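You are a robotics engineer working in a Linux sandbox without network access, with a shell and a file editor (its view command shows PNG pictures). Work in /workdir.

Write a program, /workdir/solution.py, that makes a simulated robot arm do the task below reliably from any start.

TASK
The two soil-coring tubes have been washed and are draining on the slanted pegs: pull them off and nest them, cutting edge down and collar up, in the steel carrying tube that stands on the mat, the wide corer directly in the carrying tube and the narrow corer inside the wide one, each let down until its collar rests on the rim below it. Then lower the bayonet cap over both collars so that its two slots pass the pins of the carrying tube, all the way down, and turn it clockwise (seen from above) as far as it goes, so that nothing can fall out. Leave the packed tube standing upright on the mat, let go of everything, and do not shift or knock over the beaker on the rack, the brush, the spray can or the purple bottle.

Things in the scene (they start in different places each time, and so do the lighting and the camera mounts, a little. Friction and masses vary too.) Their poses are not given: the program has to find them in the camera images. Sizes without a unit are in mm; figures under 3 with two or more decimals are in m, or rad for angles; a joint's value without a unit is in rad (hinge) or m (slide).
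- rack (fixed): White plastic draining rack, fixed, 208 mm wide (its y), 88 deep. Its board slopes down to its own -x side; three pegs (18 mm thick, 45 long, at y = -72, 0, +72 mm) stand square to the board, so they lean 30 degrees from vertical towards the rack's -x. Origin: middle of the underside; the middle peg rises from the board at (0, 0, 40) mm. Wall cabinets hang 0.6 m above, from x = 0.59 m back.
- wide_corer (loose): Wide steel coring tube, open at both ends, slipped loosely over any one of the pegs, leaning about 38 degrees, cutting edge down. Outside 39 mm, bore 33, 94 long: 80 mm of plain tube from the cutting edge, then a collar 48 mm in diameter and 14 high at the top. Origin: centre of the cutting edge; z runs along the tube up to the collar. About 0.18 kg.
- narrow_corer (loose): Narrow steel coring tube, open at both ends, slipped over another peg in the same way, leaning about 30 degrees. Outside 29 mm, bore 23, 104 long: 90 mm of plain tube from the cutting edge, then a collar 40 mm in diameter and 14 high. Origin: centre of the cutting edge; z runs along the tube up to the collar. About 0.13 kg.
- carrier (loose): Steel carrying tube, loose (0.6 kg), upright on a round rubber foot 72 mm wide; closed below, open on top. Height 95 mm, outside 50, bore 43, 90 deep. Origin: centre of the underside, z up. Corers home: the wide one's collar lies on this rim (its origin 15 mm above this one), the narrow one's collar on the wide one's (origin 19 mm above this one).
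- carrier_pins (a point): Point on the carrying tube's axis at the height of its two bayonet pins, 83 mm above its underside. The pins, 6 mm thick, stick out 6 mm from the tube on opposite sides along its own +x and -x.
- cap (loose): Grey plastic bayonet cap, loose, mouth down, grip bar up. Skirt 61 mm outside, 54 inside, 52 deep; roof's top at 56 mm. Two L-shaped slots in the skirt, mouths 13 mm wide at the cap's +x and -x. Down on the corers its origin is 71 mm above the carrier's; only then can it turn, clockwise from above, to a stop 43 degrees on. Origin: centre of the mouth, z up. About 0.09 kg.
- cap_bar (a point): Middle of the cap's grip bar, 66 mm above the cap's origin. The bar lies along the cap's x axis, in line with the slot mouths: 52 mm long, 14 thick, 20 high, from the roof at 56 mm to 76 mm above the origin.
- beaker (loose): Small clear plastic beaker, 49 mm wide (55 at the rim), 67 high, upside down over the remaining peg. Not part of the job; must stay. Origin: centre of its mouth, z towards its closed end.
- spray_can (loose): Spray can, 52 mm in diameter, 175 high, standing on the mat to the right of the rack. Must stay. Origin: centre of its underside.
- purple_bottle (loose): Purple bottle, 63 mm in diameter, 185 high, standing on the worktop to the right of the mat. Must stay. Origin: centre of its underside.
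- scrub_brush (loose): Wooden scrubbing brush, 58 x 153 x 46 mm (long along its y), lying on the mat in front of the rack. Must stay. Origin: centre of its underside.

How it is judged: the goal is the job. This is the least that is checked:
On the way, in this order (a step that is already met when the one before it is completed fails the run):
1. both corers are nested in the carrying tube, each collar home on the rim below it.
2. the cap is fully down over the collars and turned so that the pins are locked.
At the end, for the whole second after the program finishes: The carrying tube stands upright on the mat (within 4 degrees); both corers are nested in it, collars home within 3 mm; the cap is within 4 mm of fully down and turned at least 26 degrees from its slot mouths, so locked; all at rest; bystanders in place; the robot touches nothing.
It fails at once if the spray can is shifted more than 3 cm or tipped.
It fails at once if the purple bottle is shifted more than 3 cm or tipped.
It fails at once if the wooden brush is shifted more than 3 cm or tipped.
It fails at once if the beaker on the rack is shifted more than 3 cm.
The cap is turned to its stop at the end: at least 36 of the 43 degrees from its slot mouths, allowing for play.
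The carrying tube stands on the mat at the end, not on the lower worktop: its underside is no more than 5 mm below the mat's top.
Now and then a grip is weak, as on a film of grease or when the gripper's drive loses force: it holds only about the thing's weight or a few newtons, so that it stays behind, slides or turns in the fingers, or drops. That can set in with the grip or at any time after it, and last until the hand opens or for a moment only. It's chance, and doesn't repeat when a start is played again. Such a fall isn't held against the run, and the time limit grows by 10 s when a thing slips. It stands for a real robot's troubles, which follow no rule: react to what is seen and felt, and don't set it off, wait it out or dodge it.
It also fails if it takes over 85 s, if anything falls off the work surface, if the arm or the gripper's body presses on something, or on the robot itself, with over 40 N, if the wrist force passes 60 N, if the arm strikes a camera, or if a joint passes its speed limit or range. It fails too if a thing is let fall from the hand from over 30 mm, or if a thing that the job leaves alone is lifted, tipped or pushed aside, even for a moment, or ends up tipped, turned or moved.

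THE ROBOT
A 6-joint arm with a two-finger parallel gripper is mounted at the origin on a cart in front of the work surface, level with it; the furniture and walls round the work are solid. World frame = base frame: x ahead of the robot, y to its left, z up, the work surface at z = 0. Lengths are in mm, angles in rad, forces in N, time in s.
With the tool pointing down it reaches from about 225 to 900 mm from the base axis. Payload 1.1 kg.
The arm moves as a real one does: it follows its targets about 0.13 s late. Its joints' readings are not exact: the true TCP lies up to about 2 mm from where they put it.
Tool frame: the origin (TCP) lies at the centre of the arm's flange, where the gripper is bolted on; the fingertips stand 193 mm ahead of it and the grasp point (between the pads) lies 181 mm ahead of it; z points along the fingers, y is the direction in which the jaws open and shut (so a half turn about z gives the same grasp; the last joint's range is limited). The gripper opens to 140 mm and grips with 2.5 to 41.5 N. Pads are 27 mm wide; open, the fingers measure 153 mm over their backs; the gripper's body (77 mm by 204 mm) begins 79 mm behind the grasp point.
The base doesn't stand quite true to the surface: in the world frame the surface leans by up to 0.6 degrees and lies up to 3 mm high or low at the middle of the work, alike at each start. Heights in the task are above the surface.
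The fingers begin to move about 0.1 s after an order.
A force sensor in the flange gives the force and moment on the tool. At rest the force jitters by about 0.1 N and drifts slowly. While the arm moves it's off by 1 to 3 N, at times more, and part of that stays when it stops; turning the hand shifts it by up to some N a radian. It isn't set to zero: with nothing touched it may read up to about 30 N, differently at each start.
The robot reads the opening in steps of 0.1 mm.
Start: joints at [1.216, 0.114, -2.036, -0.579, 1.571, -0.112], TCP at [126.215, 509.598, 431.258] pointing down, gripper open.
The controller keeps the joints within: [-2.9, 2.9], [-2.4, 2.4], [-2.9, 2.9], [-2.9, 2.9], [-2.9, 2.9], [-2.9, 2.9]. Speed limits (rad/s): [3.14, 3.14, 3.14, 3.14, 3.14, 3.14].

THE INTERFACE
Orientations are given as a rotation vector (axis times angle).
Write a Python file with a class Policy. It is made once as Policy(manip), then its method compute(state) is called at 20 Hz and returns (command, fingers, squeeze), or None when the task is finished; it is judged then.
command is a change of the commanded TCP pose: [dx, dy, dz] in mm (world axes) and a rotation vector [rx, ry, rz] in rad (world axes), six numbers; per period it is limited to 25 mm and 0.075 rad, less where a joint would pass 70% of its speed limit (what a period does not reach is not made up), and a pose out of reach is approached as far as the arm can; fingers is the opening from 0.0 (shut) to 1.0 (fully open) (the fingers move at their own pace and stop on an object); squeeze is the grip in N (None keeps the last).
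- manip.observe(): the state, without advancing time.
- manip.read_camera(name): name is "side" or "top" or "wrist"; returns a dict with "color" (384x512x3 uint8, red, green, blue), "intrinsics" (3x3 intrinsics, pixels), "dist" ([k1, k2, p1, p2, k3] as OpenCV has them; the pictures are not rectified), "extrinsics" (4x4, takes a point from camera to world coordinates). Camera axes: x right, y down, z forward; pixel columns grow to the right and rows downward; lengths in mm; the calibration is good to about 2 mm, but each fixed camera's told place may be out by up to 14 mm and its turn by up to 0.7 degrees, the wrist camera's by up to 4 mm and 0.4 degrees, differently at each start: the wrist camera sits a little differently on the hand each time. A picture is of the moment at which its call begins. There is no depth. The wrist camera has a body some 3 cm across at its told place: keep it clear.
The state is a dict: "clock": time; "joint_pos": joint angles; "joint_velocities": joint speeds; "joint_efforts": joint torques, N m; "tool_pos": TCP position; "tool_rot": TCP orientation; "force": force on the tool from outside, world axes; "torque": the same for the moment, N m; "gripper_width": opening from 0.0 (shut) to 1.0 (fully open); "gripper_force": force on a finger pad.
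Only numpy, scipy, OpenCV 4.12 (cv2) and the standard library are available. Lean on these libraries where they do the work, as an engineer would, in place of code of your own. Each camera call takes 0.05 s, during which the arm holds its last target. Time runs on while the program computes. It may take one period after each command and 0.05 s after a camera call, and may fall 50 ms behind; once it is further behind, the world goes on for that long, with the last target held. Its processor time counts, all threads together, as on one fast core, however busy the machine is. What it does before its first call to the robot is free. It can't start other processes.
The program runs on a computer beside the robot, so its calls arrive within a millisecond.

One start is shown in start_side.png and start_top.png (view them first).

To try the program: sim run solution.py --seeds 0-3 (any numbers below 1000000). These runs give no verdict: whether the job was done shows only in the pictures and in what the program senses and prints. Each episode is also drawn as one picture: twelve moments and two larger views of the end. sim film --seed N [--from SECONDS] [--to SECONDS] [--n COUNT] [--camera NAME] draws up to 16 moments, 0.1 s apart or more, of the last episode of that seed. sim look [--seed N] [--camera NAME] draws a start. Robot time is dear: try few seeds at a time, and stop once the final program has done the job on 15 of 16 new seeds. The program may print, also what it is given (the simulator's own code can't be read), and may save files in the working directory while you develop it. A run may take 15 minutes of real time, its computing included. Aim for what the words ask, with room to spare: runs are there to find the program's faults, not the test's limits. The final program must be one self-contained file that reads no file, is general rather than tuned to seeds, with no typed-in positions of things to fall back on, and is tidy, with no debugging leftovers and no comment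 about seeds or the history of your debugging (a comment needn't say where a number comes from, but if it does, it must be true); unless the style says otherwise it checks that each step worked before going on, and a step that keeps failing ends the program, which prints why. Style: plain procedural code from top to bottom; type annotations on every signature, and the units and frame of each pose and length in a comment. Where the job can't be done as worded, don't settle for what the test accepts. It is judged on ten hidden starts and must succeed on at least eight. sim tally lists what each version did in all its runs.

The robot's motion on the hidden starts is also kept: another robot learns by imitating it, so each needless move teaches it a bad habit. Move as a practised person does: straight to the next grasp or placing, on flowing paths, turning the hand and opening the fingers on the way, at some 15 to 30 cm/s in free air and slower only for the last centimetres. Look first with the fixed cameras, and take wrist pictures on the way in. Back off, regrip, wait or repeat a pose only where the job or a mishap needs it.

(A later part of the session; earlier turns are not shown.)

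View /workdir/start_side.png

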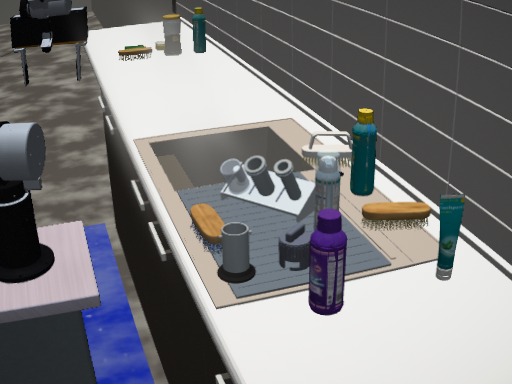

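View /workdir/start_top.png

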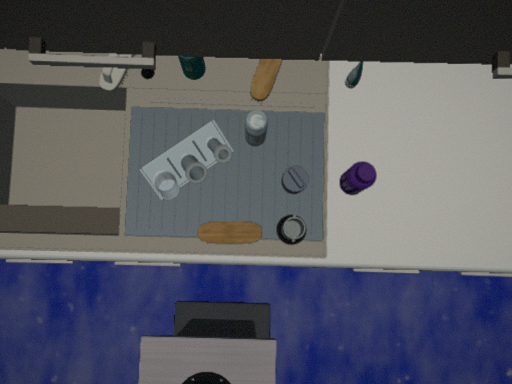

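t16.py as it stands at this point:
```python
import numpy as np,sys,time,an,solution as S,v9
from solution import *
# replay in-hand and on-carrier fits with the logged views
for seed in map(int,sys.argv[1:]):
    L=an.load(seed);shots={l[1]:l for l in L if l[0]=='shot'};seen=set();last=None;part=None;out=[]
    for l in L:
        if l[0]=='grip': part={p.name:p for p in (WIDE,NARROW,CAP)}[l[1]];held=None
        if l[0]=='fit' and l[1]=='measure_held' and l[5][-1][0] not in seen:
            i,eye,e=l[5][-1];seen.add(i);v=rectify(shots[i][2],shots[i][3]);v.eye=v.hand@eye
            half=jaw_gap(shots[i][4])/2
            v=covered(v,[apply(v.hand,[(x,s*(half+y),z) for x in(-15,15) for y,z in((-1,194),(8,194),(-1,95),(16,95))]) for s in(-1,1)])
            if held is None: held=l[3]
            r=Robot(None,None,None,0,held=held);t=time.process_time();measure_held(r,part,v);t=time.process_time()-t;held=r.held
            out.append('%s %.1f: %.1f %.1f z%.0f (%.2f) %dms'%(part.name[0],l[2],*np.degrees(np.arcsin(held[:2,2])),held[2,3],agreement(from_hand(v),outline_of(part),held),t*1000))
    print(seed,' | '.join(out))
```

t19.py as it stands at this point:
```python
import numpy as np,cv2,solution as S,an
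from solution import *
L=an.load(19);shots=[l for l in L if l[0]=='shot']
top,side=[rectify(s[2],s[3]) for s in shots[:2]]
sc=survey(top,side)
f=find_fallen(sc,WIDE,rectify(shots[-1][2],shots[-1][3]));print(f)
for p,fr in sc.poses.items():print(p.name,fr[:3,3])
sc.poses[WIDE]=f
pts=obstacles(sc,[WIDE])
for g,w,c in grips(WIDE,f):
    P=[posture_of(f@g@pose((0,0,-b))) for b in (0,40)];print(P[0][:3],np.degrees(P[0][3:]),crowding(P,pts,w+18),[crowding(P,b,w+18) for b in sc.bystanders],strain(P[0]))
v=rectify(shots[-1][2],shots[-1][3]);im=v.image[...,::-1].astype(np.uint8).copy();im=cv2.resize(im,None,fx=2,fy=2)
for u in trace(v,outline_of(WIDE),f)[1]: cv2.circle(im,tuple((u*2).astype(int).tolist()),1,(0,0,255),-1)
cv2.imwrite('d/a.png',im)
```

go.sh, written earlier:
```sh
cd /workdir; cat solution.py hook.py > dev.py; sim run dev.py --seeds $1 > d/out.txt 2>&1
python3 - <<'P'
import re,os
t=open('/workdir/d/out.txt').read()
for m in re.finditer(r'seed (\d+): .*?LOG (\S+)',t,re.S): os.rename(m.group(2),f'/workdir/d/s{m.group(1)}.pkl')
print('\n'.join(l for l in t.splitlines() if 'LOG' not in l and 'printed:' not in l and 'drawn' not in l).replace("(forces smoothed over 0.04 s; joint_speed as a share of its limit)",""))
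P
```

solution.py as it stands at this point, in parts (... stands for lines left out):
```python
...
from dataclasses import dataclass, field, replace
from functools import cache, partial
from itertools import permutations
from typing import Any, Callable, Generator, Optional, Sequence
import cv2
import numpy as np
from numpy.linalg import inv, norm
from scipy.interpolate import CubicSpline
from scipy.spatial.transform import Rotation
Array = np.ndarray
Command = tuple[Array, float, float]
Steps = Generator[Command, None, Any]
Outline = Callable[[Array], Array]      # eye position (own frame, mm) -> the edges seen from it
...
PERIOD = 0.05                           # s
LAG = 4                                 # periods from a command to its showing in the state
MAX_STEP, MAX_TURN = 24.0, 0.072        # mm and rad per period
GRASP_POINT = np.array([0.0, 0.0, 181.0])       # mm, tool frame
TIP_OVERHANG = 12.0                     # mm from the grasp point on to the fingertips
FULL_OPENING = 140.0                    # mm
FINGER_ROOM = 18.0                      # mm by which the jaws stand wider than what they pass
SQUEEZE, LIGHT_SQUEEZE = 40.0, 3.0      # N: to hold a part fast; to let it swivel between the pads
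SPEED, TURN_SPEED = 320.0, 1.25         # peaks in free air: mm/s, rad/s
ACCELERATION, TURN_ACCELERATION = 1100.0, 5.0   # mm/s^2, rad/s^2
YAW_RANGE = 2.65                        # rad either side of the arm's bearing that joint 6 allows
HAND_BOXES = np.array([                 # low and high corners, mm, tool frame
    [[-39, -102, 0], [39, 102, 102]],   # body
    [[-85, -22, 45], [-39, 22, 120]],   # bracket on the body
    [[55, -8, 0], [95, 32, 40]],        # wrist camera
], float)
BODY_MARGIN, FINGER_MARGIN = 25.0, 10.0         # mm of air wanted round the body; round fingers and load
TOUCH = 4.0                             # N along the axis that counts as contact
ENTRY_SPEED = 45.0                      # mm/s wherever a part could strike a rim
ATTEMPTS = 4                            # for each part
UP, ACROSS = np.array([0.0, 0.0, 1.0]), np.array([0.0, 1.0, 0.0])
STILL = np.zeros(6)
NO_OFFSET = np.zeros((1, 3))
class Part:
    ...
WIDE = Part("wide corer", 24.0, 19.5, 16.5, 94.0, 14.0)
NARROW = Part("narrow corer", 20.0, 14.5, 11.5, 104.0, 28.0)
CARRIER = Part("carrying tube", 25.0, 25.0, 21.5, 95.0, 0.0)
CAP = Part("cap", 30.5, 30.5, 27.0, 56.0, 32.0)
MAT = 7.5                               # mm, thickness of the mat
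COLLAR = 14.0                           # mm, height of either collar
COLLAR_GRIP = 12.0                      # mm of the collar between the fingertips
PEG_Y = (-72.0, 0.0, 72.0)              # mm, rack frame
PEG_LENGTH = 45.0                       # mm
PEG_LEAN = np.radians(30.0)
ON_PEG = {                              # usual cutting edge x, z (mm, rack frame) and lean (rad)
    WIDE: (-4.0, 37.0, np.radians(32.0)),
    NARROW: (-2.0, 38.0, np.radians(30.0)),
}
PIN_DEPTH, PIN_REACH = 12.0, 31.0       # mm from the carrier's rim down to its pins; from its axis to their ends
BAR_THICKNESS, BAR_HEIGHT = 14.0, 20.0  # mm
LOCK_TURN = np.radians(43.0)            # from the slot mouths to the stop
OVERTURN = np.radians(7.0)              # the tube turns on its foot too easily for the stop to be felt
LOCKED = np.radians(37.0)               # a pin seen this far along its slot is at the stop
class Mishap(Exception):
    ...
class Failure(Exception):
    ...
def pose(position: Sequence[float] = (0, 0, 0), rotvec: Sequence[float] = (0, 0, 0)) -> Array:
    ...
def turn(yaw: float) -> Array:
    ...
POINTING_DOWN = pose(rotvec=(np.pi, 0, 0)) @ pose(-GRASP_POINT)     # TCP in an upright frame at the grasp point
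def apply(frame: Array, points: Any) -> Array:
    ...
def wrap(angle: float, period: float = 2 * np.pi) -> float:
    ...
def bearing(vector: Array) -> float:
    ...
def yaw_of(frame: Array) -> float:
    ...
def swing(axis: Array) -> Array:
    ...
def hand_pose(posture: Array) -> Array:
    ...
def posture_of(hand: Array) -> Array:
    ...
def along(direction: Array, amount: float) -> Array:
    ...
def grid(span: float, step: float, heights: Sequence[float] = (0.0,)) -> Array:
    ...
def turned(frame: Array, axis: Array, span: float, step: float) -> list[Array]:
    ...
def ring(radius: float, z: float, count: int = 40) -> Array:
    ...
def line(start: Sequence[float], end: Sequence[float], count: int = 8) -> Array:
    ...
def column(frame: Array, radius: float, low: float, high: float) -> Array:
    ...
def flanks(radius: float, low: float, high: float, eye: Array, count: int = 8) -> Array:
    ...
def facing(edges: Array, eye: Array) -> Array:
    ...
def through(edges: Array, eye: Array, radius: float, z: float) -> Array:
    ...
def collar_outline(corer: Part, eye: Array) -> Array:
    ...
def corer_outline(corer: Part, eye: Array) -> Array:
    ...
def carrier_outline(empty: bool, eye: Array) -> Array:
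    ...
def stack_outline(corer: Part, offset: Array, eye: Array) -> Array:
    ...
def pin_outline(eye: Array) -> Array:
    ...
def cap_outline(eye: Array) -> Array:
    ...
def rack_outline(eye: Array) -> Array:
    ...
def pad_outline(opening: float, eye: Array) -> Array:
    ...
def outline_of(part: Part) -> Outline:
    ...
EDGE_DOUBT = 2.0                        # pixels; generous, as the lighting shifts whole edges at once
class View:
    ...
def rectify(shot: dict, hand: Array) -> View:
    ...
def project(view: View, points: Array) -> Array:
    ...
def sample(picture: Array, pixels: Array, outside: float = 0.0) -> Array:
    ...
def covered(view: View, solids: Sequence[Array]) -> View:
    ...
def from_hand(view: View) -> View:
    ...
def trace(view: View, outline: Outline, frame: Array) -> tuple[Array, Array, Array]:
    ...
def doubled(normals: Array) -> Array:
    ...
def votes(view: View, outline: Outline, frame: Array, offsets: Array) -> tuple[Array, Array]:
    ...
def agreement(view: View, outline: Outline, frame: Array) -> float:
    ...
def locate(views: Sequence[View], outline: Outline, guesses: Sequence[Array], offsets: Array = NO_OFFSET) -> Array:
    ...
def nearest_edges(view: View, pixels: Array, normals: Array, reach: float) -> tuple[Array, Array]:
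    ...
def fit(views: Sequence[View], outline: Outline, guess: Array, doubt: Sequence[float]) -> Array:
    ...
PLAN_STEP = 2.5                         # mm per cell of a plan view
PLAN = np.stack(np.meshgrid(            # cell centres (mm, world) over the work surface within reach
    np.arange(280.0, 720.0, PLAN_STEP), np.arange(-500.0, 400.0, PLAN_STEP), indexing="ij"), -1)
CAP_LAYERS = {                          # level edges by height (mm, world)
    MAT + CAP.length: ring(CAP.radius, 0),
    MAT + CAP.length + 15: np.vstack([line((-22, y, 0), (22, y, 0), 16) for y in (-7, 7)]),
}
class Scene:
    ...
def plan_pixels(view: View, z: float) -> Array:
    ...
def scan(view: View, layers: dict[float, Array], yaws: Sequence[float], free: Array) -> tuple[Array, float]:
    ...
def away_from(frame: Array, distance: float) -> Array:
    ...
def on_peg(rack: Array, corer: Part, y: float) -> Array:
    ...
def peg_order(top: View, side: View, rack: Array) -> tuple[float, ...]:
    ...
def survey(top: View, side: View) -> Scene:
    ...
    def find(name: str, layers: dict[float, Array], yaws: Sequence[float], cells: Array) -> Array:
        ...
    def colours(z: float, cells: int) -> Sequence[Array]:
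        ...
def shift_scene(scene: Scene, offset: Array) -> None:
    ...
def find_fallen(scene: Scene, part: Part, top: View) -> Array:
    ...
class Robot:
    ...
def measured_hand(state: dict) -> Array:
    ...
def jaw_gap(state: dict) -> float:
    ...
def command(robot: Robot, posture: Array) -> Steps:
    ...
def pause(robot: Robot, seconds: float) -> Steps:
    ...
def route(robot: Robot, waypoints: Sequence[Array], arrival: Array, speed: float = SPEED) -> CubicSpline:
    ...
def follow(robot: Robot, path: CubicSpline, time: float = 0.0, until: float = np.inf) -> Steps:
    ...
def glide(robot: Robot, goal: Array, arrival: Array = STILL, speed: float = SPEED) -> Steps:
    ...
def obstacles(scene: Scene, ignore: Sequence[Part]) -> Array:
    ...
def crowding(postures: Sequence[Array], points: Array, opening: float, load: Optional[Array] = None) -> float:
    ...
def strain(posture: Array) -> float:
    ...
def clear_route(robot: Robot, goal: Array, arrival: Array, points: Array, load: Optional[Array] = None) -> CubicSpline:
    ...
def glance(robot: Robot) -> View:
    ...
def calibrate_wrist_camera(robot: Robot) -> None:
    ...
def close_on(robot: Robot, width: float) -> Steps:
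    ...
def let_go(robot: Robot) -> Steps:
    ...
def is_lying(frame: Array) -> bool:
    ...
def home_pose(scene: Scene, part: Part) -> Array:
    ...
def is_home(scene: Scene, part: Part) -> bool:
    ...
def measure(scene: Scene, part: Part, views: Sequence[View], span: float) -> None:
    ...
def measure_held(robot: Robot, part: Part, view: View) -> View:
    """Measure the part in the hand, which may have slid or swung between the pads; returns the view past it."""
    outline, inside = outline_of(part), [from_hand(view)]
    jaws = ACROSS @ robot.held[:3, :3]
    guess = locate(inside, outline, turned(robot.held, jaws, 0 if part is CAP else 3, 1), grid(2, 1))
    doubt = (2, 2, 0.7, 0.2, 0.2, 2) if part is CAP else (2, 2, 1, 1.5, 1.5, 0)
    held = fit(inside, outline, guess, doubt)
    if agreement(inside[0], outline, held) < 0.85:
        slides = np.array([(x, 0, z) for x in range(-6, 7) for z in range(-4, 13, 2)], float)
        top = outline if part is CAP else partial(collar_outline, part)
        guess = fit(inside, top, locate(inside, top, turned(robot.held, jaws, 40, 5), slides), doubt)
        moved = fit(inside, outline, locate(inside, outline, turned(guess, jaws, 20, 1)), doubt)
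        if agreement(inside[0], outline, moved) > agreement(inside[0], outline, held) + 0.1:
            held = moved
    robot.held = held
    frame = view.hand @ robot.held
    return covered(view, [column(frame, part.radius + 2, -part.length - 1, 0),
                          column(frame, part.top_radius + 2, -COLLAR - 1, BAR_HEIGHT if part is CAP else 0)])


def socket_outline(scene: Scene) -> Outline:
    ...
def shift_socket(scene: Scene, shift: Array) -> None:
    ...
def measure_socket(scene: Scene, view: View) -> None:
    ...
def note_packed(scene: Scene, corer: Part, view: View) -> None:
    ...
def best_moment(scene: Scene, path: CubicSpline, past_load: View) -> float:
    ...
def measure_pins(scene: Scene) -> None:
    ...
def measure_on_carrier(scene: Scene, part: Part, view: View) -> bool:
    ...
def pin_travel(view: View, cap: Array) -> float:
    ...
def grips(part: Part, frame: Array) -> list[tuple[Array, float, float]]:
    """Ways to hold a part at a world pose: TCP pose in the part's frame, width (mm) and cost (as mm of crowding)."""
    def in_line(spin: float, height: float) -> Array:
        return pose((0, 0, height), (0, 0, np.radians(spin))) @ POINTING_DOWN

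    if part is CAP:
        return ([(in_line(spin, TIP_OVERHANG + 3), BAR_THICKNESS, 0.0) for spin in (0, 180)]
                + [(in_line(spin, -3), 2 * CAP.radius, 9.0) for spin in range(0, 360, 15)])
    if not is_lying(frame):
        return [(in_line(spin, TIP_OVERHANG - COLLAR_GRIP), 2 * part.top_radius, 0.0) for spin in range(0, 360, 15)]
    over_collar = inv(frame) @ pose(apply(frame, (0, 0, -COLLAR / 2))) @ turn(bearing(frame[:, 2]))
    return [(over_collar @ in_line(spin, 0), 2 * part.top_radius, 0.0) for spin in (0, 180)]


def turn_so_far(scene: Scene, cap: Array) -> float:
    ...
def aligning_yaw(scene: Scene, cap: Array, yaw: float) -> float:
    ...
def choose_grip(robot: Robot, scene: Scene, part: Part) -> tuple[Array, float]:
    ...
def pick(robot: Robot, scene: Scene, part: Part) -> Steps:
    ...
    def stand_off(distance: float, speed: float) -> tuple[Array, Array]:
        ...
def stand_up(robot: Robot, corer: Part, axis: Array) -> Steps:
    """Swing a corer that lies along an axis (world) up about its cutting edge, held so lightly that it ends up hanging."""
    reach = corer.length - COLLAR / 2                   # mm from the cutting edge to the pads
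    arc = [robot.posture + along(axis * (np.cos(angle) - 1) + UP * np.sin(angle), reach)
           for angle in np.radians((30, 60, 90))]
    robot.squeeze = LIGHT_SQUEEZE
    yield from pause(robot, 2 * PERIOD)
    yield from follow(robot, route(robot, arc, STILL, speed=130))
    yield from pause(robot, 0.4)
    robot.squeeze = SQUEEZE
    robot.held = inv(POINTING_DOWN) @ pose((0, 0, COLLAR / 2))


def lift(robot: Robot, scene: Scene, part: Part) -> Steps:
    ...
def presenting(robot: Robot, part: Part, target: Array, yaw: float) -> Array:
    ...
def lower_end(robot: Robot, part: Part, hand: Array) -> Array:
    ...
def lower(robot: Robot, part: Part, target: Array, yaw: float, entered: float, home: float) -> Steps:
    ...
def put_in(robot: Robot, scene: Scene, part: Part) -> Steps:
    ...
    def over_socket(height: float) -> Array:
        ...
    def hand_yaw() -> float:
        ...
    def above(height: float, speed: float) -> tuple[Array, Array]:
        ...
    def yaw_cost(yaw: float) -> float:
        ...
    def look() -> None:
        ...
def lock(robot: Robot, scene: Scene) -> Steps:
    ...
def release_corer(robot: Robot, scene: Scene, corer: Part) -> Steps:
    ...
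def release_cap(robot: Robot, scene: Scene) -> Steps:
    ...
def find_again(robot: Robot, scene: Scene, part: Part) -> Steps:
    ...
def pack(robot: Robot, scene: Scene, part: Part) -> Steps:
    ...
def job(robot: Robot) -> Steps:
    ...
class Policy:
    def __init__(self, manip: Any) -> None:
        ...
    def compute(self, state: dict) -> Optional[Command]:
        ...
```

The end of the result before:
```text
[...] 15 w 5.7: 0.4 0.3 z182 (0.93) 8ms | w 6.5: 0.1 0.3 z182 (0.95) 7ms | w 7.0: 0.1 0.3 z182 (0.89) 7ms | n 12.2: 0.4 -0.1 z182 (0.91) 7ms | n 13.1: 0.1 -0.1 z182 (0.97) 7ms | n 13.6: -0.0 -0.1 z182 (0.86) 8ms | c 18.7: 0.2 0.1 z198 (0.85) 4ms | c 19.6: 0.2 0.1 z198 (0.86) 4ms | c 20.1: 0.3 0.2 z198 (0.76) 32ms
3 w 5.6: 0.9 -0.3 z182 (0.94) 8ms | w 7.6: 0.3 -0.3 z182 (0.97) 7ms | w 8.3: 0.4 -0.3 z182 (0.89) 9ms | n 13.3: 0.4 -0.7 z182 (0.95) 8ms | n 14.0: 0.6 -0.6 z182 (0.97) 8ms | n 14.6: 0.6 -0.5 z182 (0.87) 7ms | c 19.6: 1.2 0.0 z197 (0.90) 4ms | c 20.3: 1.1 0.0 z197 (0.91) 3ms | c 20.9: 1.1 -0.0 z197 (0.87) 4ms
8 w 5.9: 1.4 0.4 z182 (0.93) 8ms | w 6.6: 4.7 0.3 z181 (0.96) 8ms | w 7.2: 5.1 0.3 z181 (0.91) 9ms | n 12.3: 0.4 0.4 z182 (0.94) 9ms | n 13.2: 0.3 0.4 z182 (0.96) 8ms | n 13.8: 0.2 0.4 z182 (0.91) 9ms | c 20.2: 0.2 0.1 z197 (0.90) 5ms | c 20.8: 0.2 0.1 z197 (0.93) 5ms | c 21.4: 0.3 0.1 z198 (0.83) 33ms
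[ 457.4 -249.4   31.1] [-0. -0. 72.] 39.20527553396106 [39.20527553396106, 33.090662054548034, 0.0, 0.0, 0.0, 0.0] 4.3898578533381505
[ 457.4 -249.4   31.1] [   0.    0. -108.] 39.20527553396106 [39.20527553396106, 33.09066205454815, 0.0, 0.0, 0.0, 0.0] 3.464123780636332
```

```bash
cd /workdir && python3 - <<'P'
s=open('solution.py').read()
def rep(a,b):
    global s
    assert s.count(a)==1,(s.count(a),a)
    s=s.replace(a,b)
rep('''    if agreement(inside[0], outline, held) < 0.85:''','''    if agreement(inside[0], outline, held) < (0.7 if part is CAP else 0.82):''')
rep('''        moved = fit(inside, outline, locate(inside, outline, turned(guess, jaws, 20, 1)), doubt)
''','''        swung = [frame for leaning in turned(guess, np.cross(jaws, UP), 2, 2) for frame in turned(leaning, jaws, 18, 1.5)]
        moved = fit(inside, outline, locate(inside, outline, swung), doubt)
''')
rep('''    return [(over_collar @ in_line(spin, 0), 2 * part.top_radius, 0.0) for spin in (0, 180)]
''','''    return [(over_collar @ pose(rotvec=ACROSS * lean) @ in_line(spin, 0), 2 * part.top_radius, 12 * abs(lean))
            for spin in (0, 180) for lean in np.radians((-35, -18, 0, 18, 35))]
''')
rep('''    robot.held = inv(POINTING_DOWN) @ pose((0, 0, COLLAR / 2))
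''','''    robot.held = inv(hand_pose(robot.posture)) @ pose(robot.posture[:3] + UP * COLLAR / 2)
''')
open('solution.py','w').write(s)
P
python3 t16.py 16 11 8; python3 t19.py | tail -10; python3 an.py fits 16 6 8.5
```

View /workdir/d/a.png

```text
16 w 6.1: 1.1 -0.1 z182 (0.91) 9ms | w 6.8: 20.7 -0.6 z185 (0.89) 51ms | w 8.1: 14.2 -2.1 z184 (0.81) 48ms | n 14.0: 0.8 -0.0 z182 (0.92) 8ms | n 15.2: 28.4 -1.9 z182 (0.77) 45ms | n 16.5: 28.8 -1.9 z182 (0.81) 44ms | n 18.4: 29.1 -1.9 z182 (0.83) 7ms | n 20.2: 29.3 -1.9 z182 (0.86) 6ms | c 26.5: 0.2 0.0 z197 (0.92) 4ms | c 27.1: 0.2 0.1 z197 (0.91) 4ms | c 27.7: 0.2 0.1 z197 (0.75) 4ms
11 w 4.8: 0.6 0.6 z182 (0.79) 51ms | w 6.9: 0.1 0.3 z182 (0.90) 9ms | w 7.4: -0.0 0.4 z181 (0.93) 10ms | n 13.1: 0.3 0.0 z182 (0.77) 52ms | n 14.2: 0.2 0.2 z182 (0.90) 7ms | n 14.7: 0.2 0.2 z181 (0.91) 7ms | c 19.8: 0.3 0.0 z196 (0.87) 5ms | c 20.4: 0.3 0.0 z196 (0.80) 4ms | c 21.0: 0.3 0.0 z196 (0.74) 4ms
8 w 5.9: 1.4 0.4 z182 (0.93) 7ms | w 6.6: 4.7 0.3 z181 (0.96) 8ms | w 7.2: 5.1 0.3 z181 (0.91) 8ms | n 12.3: 0.4 0.4 z182 (0.94) 10ms | n 13.2: 0.3 0.4 z182 (0.96) 10ms | n 13.8: 0.2 0.4 z182 (0.91) 9ms | c 20.2: 0.2 0.1 z197 (0.90) 5ms | c 20.8: 0.2 0.1 z197 (0.93) 4ms | c 21.4: 0.3 0.1 z198 (0.83) 4ms
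[ 457.4 -249.4   31.1] [ 33.3 -10.8  72. ] 38.307987803802206 [38.307987803802206, 27.45940919779673, 0.0, 0.0, 0.0, 0.0] 4.389857853338153
[ 457.4 -249.4   31.1] [17.1 -5.6 72. ] 43.49563455311147 [43.49563455311147, 33.09066205454815, 0.0, 0.0, 0.0, 0.0] 4.389857853338151
[ 457.4 -249.4   31.1] [-0. -0. 72.] 39.20527553396106 [39.20527553396106, 33.090662054548034, 0.0, 0.0, 0.0, 0.0] 4.3898578533381505
[ 457.4 -249.4   31.1] [-17.1   5.6  72. ] 28.43704429570755 [28.43704429570755, 16.574026833467336, 0.0, 0.0, 0.0, 0.0] 4.389857853338153
[ 457.4 -249.4   31.1] [-33.3  10.8  72. ] 29.643838960111346 [9.137182599993704, 0.0, 0.0, 0.0, 0.0, 0.0] 4.389857853338152
[ 457.4 -249.4   31.1] [  33.3  -10.8 -108. ] 38.30798780380206 [38.30798780380206, 27.459409197796617, 0.0, 0.0, 0.0, 0.0] 3.4641237806363323
[ 457.4 -249.4   31.1] [  17.1   -5.6 -108. ] 43.49563455311147 [43.49563455311147, 33.09066205454815, 0.0, 0.0, 0.0, 0.0] 3.4641237806363314
[ 457.4 -249.4   31.1] [   0.    0. -108.] 39.20527553396106 [39.20527553396106, 33.09066205454815, 0.0, 0.0, 0.0, 0.0] 3.464123780636332
[ 457.4 -249.4   31.1] [ -17.1    5.6 -108. ] 28.43704429570755 [28.43704429570755, 16.574026833467485, 0.0, 0.0, 0.0, 0.0] 3.4641237806363323
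[ 457.4 -249.4   31.1] [ -33.3   10.8 -108. ] 29.643838960111417 [9.13718259999385, 0.0, 0.0, 0.0, 0.0, 0.0] 3.464123780636332
 6.10 measure_held   n1 [ -0.1  -0.1 181.6] axis [ 1.1 -0.1] yaw -45.0 d [ 0.7  0.4 -0.4] score 0.91
 6.85 measure_held   n1 [  0.5   0.1 181.3] axis [ 4.4 -0.3] yaw -45.1 d [-0.3  0.2 -0.3] score 0.52
 6.85 measure_held   n1 [ -1.2  -0.2 185.3] axis [20.7 -0.6] yaw -47.0 d [-0.  -0.1 -0.3] score 0.88
 6.85 measure_socket n1 [ 530.7 -218.6  102.7] axis [0. 0.] yaw 0.0 d [0.8 0.6 0.2] score 0.84
 8.06 measure_held   n1 [ -0.3  -0.1 185.1] axis [18.5 -0.5] yaw -46.6 d [-0.1  0.2 -0.1] score 0.68
 8.06 measure_held   n1 [  0.5   0.1 183.1] axis [14.6 -0.6] yaw -46.0 d [-0.3  0.4 -0.2] score 0.82
 8.06 measure_socket n1 [ 538.  -223.5  102.7] axis [0. 0.] yaw 0.0 d [0.3 0.1 0. ] score 0.12
```

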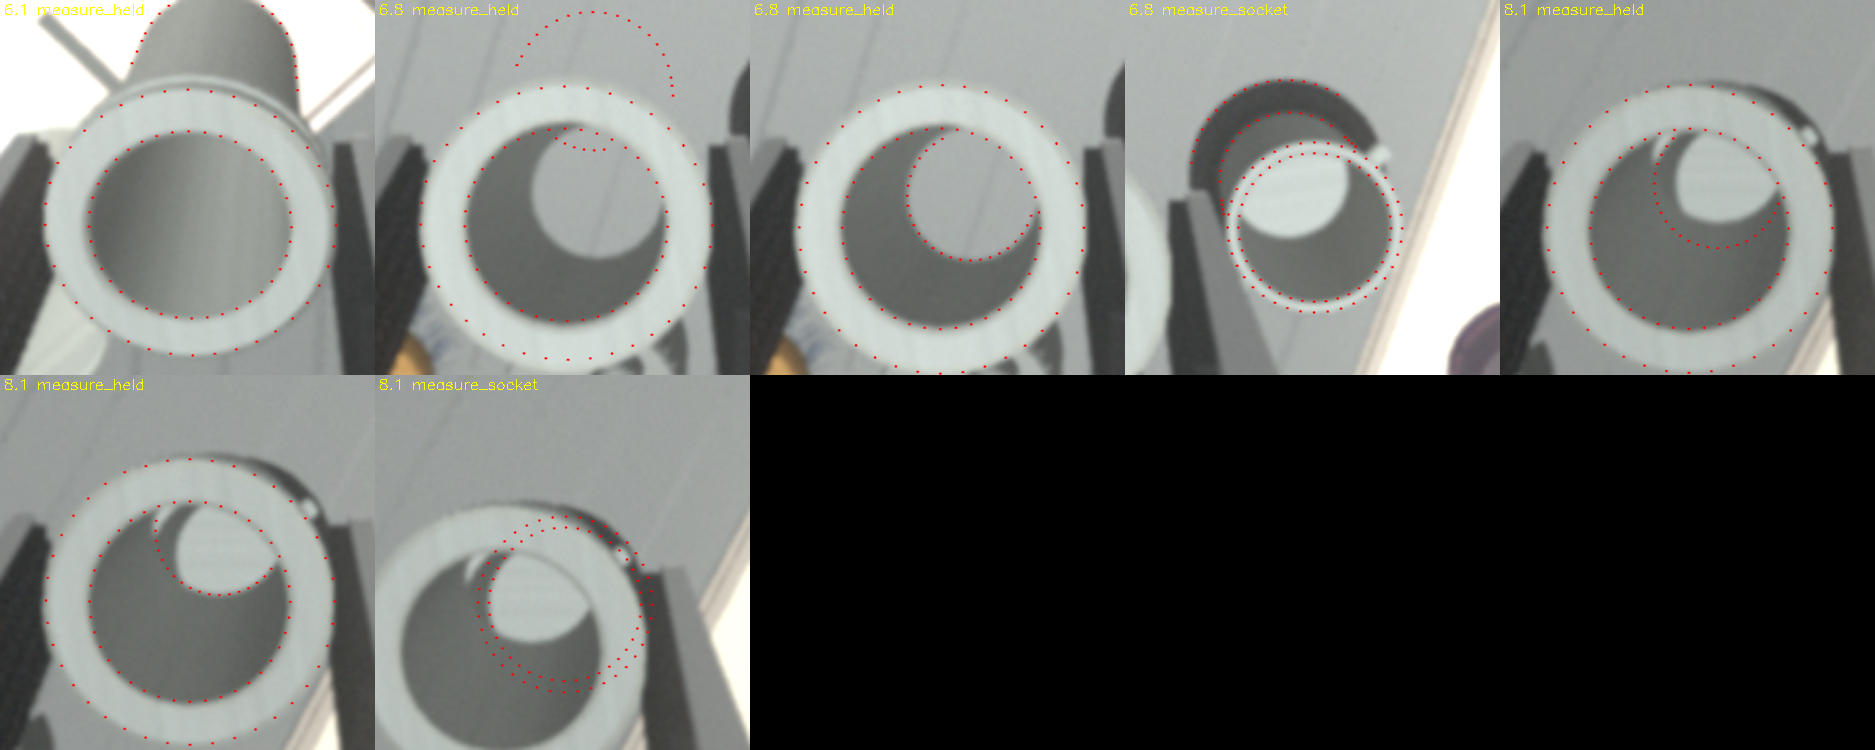

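```bash
cd /workdir && sed -i 's/for lean in np.radians((-35, -18, 0, 18, 35))\]/for lean in np.radians(range(-36, 37, 9))]/' solution.py && rm d/used_*; echo "[['w','put_in',8,5,'open']]" > d/inj_1; echo "[['n','put_in',9,5,'open']]" > d/inj_2; echo "[['c','put_in',3,5,'open']]" > d/inj_3; echo "[['c','lower',12,6,'open']]" > d/inj_4; bash go.sh 17-20; ls pics | tail -5
```

```text
seed 17: ran (31.65 s, 0.7 s of it while the program computed)
  peaks : {'wrist_N': 8.2, 'joint_speed': 0.43}
    INJECT [['c', 'put_in', 3, 5, 'open']]
    13.3 held narrow corer moved 4.7 deg 1.1 mm [  0.1   0.1 182.8]
    cap: it slipped out of the fingers
    pin 42
    DONE at 30.3
seed 18: stopped at 13.61 s: the force at the wrist passed 60 N (13.61 s, 0.89 s of it while the program computed)
  peaks : {'wrist_N': 61.19, 'joint_speed': 0.38}
    INJECT [['w', 'put_in', 8, 5, 'open']]
    wide corer: it slipped out of the fingers
seed 19: ran (37.58 s, 1.03 s of it while the program computed)
  peaks : {'wrist_N': 7.2, 'joint_speed': 0.43}
    INJECT [['n', 'put_in', 9, 5, 'open']]
    narrow corer: it slipped out of the fingers
    pin 31
    cap: it has turned only 31 degrees
    pin 33
    cap: it has turned only 33 degrees
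    pin 32
    cap: it has turned only 32 degrees
    pin 33
    cap: it has turned only 33 degrees
    stopped: the cap could not be packed in 4 attempts
seed 20: ran (17.18 s, 0.93 s of it while the program computed)
  peaks : {'wrist_N': 11.86, 'joint_speed': 0.36}
    INJECT [['c', 'lower', 12, 6, 'open']]
    wide corer: stopped 87 mm short of home, lining up again
    wide corer: stopped 87 mm short of home, lining up again
    wide corer: stopped 88 mm short of home, lining up again
    wide corer: stopped 87 mm short of home, lining up again
    wide corer: stopped 88 mm short of home, lining up again
    wide corer: stopped 87 mm short of home, lining up again
    stopped: the wide corer does not go in
4 run
film_48_17.png
film_48_18.png
film_48_19.png
film_48_20.png
look_1.png
```

```bash
cd /workdir && python3 an.py fits 20 0 10; python3 an.py phases 20 | head -12; python3 an.py insp 19 17
```

View /workdir/d/a.png

View /workdir/d/b.png

View /workdir/pics/film_48_20.png

```text
 0.00 calibrate_wris n1 [ 0.3  0.8 -1.5] axis [-0. -0.] yaw -0.0 d [-0.7 -0.2 -1.5] score 0.98
 3.96 measure        n1 [499.2  39.6 123.9] axis [-19.8 -22. ] yaw 46.7 d [-0.3 -1.  -0.4] score 0.85
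 4.56 measure        n2 [499.8  39.8 123.7] axis [-19.7 -22. ] yaw 46.7 d [-0.4 -0.8 -0.1] score 0.88
 5.81 measure_held   n1 [  0.    0.1 181.7] axis [ 0.8 -0.1] yaw -45.0 d [ 0.  -0.3 -0.4] score 0.94
 6.56 measure_held   n1 [  0.1   0.2 181.5] axis [ 0.6 -0. ] yaw -45.0 d [ 0.1  0.1 -0.2] score 0.92
 6.56 measure_socket n1 [577.5   9.  102.4] axis [0. 0.] yaw 0.0 d [ 0.3 -0.7 -0.1] score 0.45
 7.16 measure_held   n1 [  0.3   0.2 181.2] axis [0.6 0. ] yaw -45.0 d [ 0.2 -0.  -0.3] score 0.79
 7.16 measure_held   n1 [  0.2   0.2 181.3] axis [0.9 0. ] yaw -45.0 d [ 0.1 -0.  -0.2] score 0.86
 7.16 measure_held   n1 [  0.3   0.2 181.1] axis [0.6 0. ] yaw -45.0 d [ 0.1  0.  -0.2] score 0.79
 7.16 measure_socket n1 [585.3  12.  102.4] axis [0. 0.] yaw 0.0 d [ 0.1 -0.7 -0.1] score 0.36
 8.67 measure_held   n1 [  0.4   0.2 181. ] axis [0.6 0.1] yaw -45.0 d [ 0.1  0.  -0.2] score 0.79
 8.67 measure_held   n1 [  0.3   0.2 181.1] axis [0.7 0.1] yaw -45.0 d [ 0.1  0.  -0.1] score 0.87
 8.67 measure_held   n1 [  0.4   0.2 180.9] axis [0.6 0.1] yaw -45.0 d [ 0.1  0.  -0.1] score 0.79
 8.67 measure_socket n1 [585.3  12.1 102.4] axis [0. 0.] yaw 0.0 d [ 0.2 -0.6 -0.1] score 0.37
 0.00 job/pack/pack/pick/follow 894 ms [126.2 508.5 249.6] [-0.1  0.  76. ] w 140.0
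 3.91 job/pack/pack/pick/glide/follow 55 ms [461.7  -9.3 200.9] [ 23.2 -21.8   1.7] w 66.0
 5.01 job/pack/pack/pick/close_on/pause 0 ms [499.8  39.8 123.7] [ 22.5 -20.2   1.9] w 66.0
 5.31 job/pack/pack/lift/glide/follow 0 ms [499.4  39.3 124.8] [ 22.5 -20.2   1.9] w 46.9
 5.76 job/pack/pack/put_in/follow 37 ms [478.1  12.9 188.1] [ 21.9 -19.7   1.1] w 46.9
 6.51 job/pack/pack/put_in/glide/follow 43 ms [564.7  20.5 241.6] [  1.8  -2.5 -25.4] w 46.9
 7.11 job/pack/pack/put_in/lower 87 ms [575.   23.  215.6] [ -0.3  -0.5 -28.1] w 46.9
 7.92 job/pack/pack/put_in/glide/follow 3 ms [574.5  23.1 204.3] [ -0.3  -0.5 -28.1] w 46.9
 8.62 job/pack/pack/put_in/lower 88 ms [574.9  23.1 214.8] [ -0.3  -0.5 -28.1] w 46.9
 9.43 job/pack/pack/put_in/glide/follow 0 ms [574.5  23.1 204.2] [ -0.3  -0.5 -28.1] w 46.9
10.13 job/pack/pack/put_in/lower 94 ms [576.9  23.1 214.6] [ -0.3  -0.5 -28.1] w 46.9
10.95 job/pack/pack/put_in/glide/follow 1 ms [576.4  23.1 204.5] [ -0.3  -0.5 -28.1] w 46.9
```

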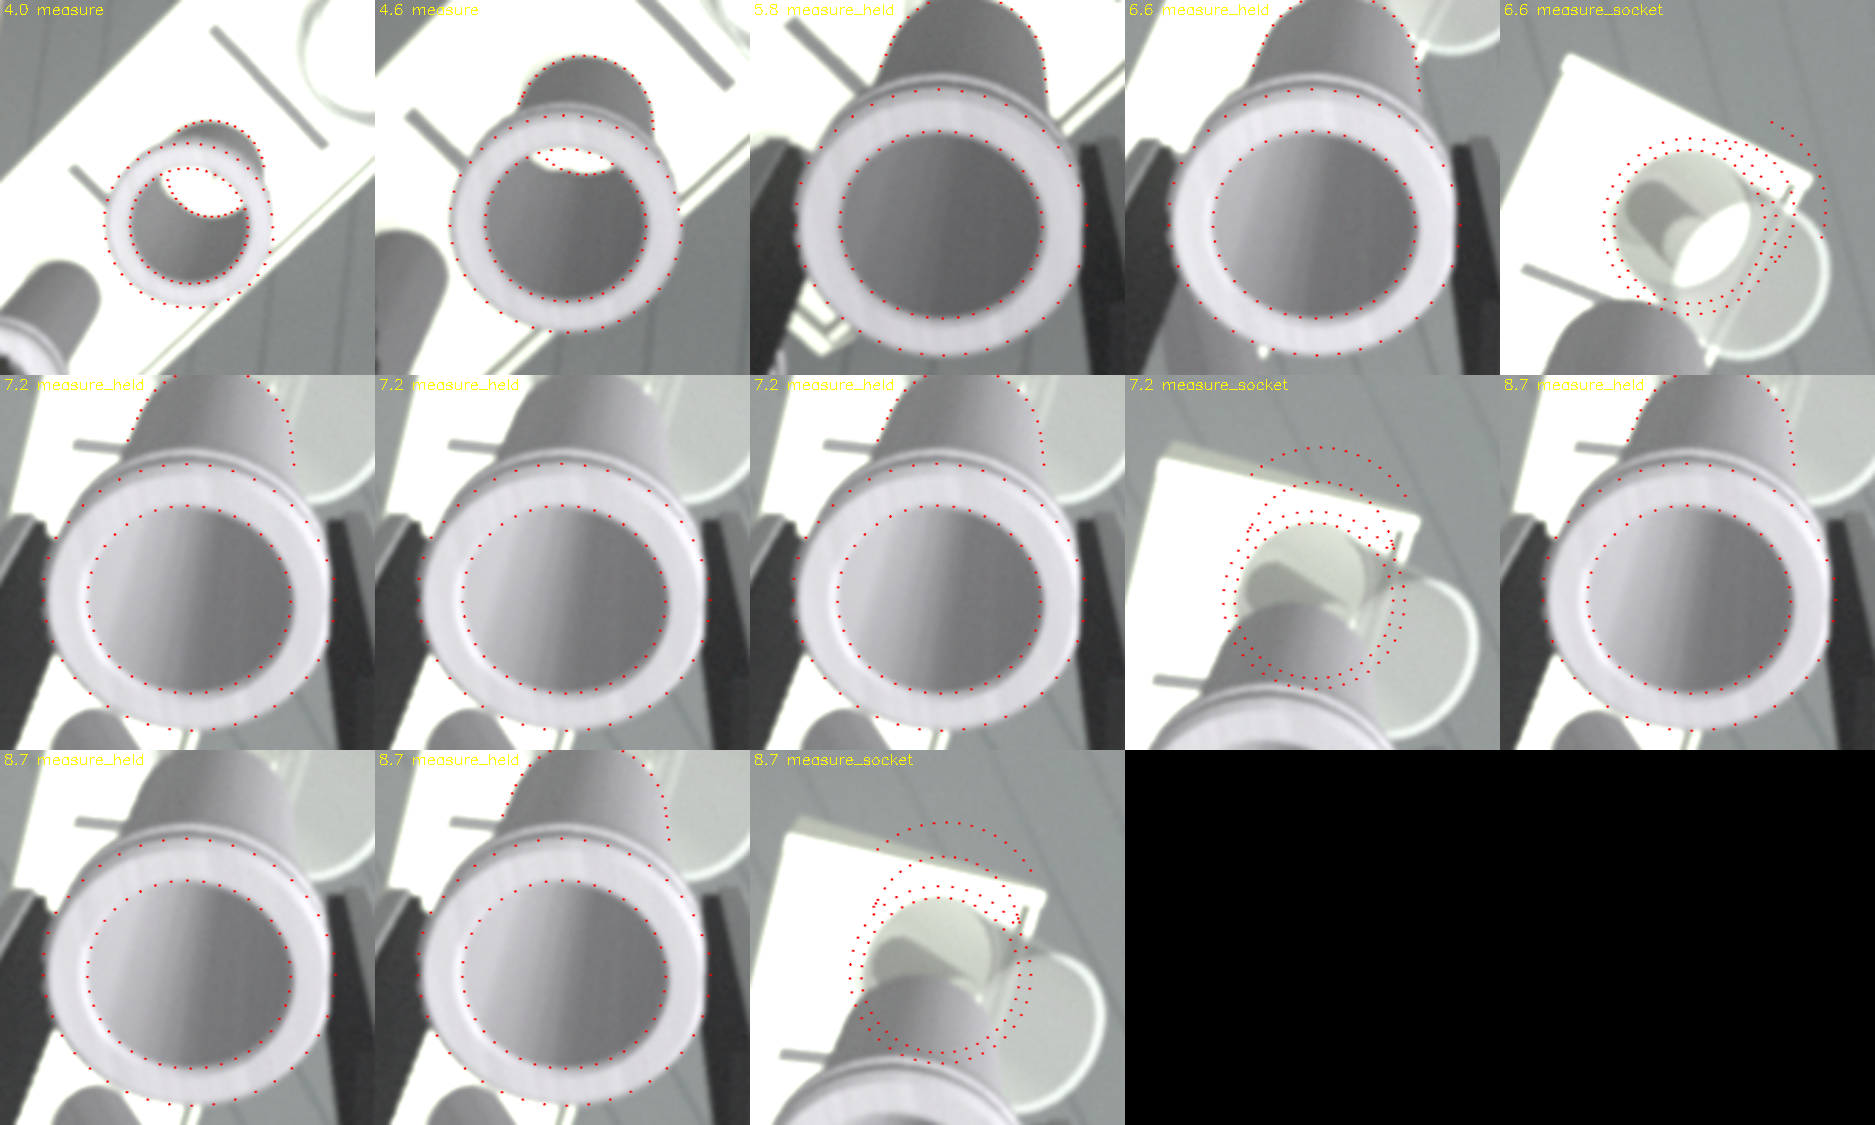

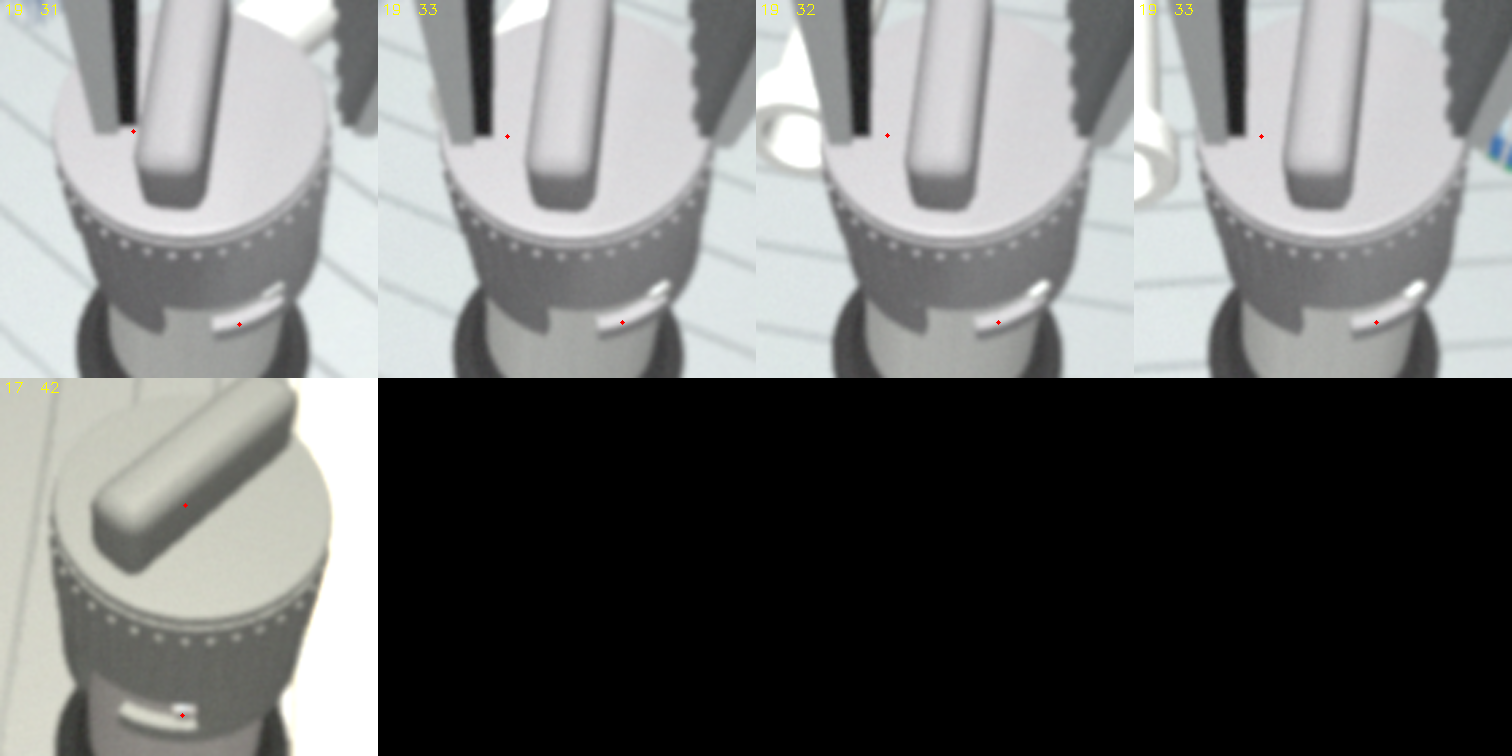

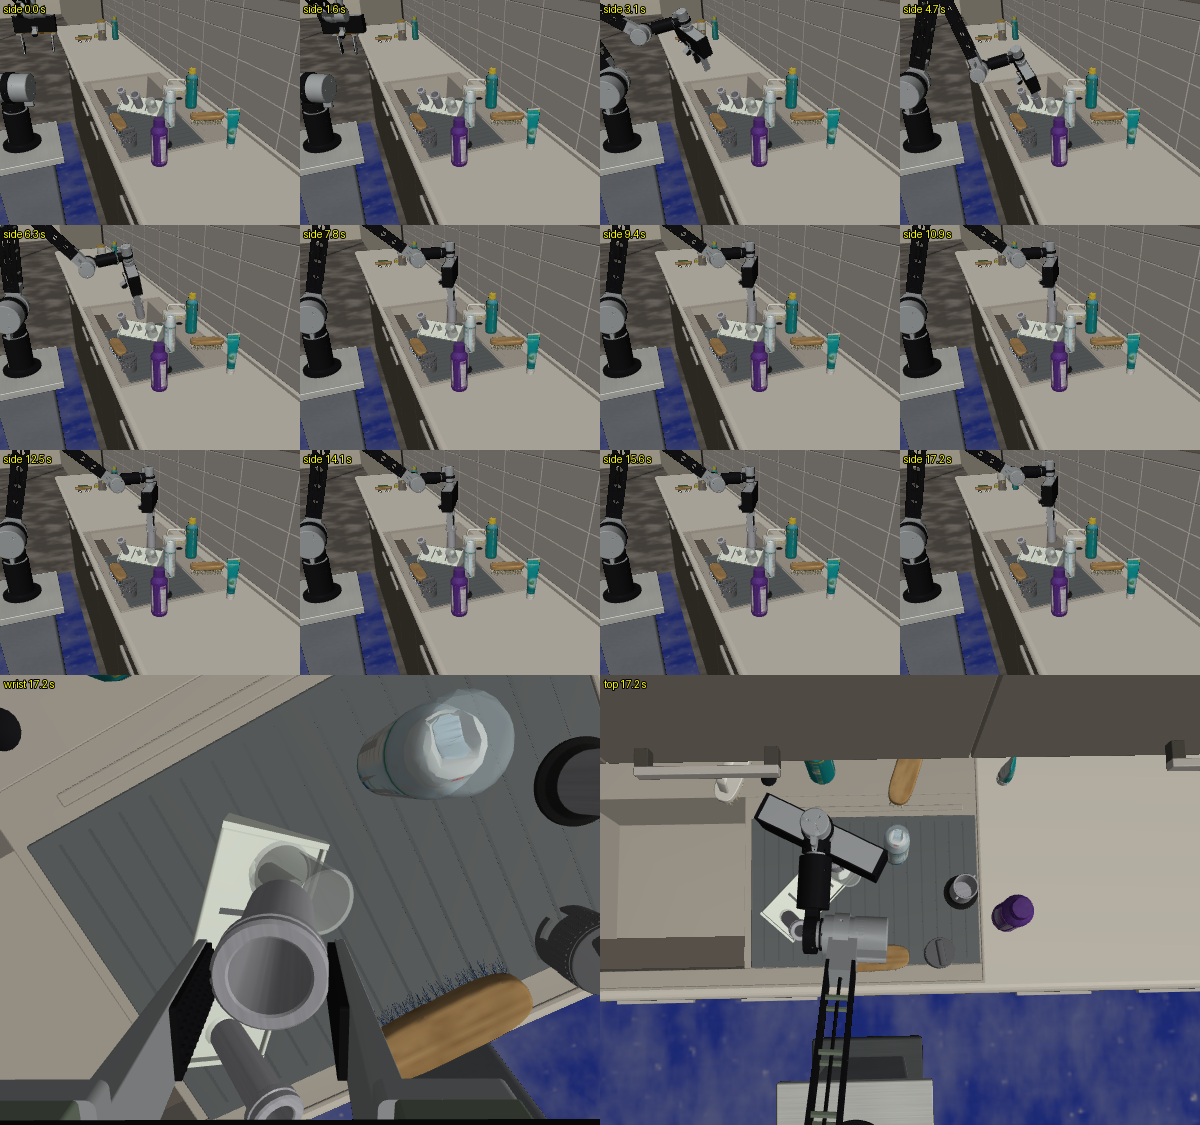

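```bash
cd /workdir && cat sv.py cap0.py; sim look --help; time sim look --seed 20 --camera top; python3 - <<'P'
import pickle,numpy as np,cv2,glob
np.set_printoptions(precision=2,suppress=True,linewidth=200)
for f in glob.glob('pics/look*'): print(f,cv2.imread(f).shape)
for i in range(12):
    d=pickle.load(open(f'd/start{i}.pkl','rb'))
    if i==0: print(type(d),list(d) if isinstance(d,dict) else len(d))
    for c in('top','side'):
        s=d[c];print(i,c,np.array(s['extrinsics'])[:3,3],np.array(s['extrinsics'])[:3,2],np.array(s['intrinsics'])[0,0],s['dist'])
P
```

```text
import solution as S, pickle, numpy as np, cv2, time, glob,sys
np.set_printoptions(precision=1,suppress=True,linewidth=160)
cv2.setNumThreads(1)
osc=S.scan
def scan(*a):
    r=osc(*a);print('%.2f'%r[1],end=' ');return r
S.scan=scan
ims=[]
for f in sys.argv[1:] or [f'd/start{k}.pkl' for k in range(12)]:
    d=pickle.load(open(f,'rb'));t=time.process_time()
    top,side=[S.rectify(d[n],np.eye(4)) for n in('top','side')]
    sc=S.survey(top,side);t=time.process_time()-t
    class M: read_camera=staticmethod(lambda n:d[n])
    r=S.Robot(M,d['state'],None,0);S.calibrate_wrist_camera(r)
    print('t %.2f'%t,S.apply(r.camera_fix,[0,0,185])-[0,0,185])
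    im=cv2.resize(np.clip(top.image[...,::-1]*1.5,0,255).astype(np.uint8),None,fx=2,fy=2)
    P=[(b,(0,0,255)) for b in sc.bystanders[:4]]+[(S.apply(sc.poses[p],S.outline_of(p)(S.apply(S.inv(sc.poses[p]),top.eye[:3,3]))[:,:3]),c) for p,c in((S.WIDE,(255,0,0)),(S.NARROW,(0,160,0)),(S.CAP,(0,255,255)))]+[(S.apply(sc.poses[S.CARRIER],S.ring(25,0)[:,:3]),(0,255,255))]
    for p,c in P:
        for u in S.project(top,p): im[int(u[1]*2+1),int(u[0]*2+1)]=c
    ims.append(im[220:580,250:850])
while len(ims)%3: ims.append(ims[0]*0)
cv2.imwrite('d/a.png',np.vstack([np.hstack(ims[i:i+3]) for i in range(0,len(ims),3)]))
import numpy as np, pickle, os, glob
class Policy:
    def __init__(s, manip):
        s.m=manip
    def compute(s, st):
        d={n:s.m.read_camera(n) for n in ("side","top","wrist")}
        d['state']=st
        k=len(glob.glob('/workdir/d/start*.pkl'))
        pickle.dump(d,open(f'/workdir/d/start{k}.pkl','wb'))
        if k==0:
            np.set_printoptions(precision=4,suppress=True)
            print(st)
        for n in ("side","top","wrist"):
            print(n,d[n]['intrinsics'].round(2).tolist(),d[n]['dist'],d[n]['extrinsics'].round(3).tolist())
        return None
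usage: sim look [-h] [--seed SEED] [--camera CAMERA]

options:
  -h, --help       show this help message and exit
  --seed SEED
  --camera CAMERA
picture: /workdir/pics/look_2.png
pics/look_1.png (384, 512, 3)
pics/look_2.png (384, 512, 3)
<class 'dict'> ['side', 'top', 'wrist', 'state']
0 top [ 343.1   -77.07 1386.24] [ 0.14  0.   -0.99] 581.839118109946 [0.07 0.   0.   0.   0.  ]
0 side [  112.01 -1212.62   642.4 ] [ 0.3   0.85 -0.43] 664.161971075458 [-0.37  0.    0.    0.    0.  ]
1 top [ 333.06  -84.68 1375.29] [ 0.12  0.   -0.99] 581.839118109946 [0.07 0.   0.   0.   0.  ]
1 side [  129.63 -1208.59   666.72] [ 0.29  0.84 -0.46] 664.161971075458 [-0.37  0.    0.    0.    0.  ]
2 top [ 340.44  -96.13 1406.31] [ 0.12  0.   -0.99] 581.839118109946 [0.07 0.   0.   0.   0.  ]
2 side [  111.3  -1207.57   661.19] [ 0.31  0.84 -0.45] 664.161971075458 [-0.37  0.    0.    0.    0.  ]
3 top [ 326.07  -96.24 1412.98] [ 0.14  0.01 -0.99] 581.839118109946 [0.07 0.   0.   0.   0.  ]
3 side [  136.95 -1208.7    663.28] [ 0.29  0.86 -0.42] 664.161971075458 [-0.37  0.    0.    0.    0.  ]
4 top [ 336.64  -86.6  1368.33] [ 0.14 -0.   -0.99] 581.839118109946 [0.07 0.   0.   0.   0.  ]
4 side [  119.22 -1210.08   667.98] [ 0.31  0.84 -0.44] 664.161971075458 [-0.37  0.    0.    0.    0.  ]
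5 top [ 312.29  -88.67 1401.89] [ 0.15  0.   -0.99] 581.839118109946 [0.07 0.   0.   0.   0.  ]
5 side [  137.27 -1218.68   656.04] [ 0.27  0.86 -0.43] 664.161971075458 [-0.37  0.    0.    0.    0.  ]
6 top [ 331.79  -78.66 1372.98] [ 0.13 -0.02 -0.99] 581.839118109946 [0.07 0.   0.   0.   0.  ]
6 side [  111.45 -1227.44   640.75] [ 0.29  0.86 -0.42] 664.161971075458 [-0.37  0.    0.    0.    0.  ]
7 top [ 316.62 -104.62 1404.77] [ 0.14  0.01 -0.99] 581.839118109946 [0.07 0.   0.   0.   0.  ]
7 side [  111.12 -1211.12   674.11] [ 0.3   0.85 -0.44] 664.161971075458 [-0.37  0.    0.    0.    0.  ]
8 top [ 312.37  -85.76 1400.88] [ 0.15 -0.01 -0.99] 581.839118109946 [0.07 0.   0.   0.   0.  ]
8 side [  137.3  -1208.13   664.41] [ 0.3   0.84 -0.45] 664.161971075458 [-0.37  0.    0.    0.    0.  ]
9 top [ 314.16  -89.15 1405.22] [ 0.16  0.02 -0.99] 581.839118109946 [0.07 0.   0.   0.   0.  ]
9 side [  128.21 -1229.36   647.65] [ 0.29  0.86 -0.43] 664.161971075458 [-0.37  0.    0.    0.    0.  ]
10 top [ 326.81  -97.57 1407.16] [ 0.13 -0.   -0.99] 581.839118109946 [0.07 0.   0.   0.   0.  ]
10 side [  125.92 -1185.51   647.81] [ 0.29  0.86 -0.42] 664.161971075458 [-0.37  0.    0.    0.    0.  ]
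11 top [ 310.37  -90.54 1376.29] [ 0.16  0.01 -0.99] 581.839118109946 [0.07 0.   0.   0.   0.  ]
11 side [  120.01 -1216.15   656.21] [ 0.29  0.86 -0.41] 664.161971075458 [-0.37  0.    0.    0.    0.  ]

real	0m0.237s
user	0m0.021s
sys	0m0.013s
```

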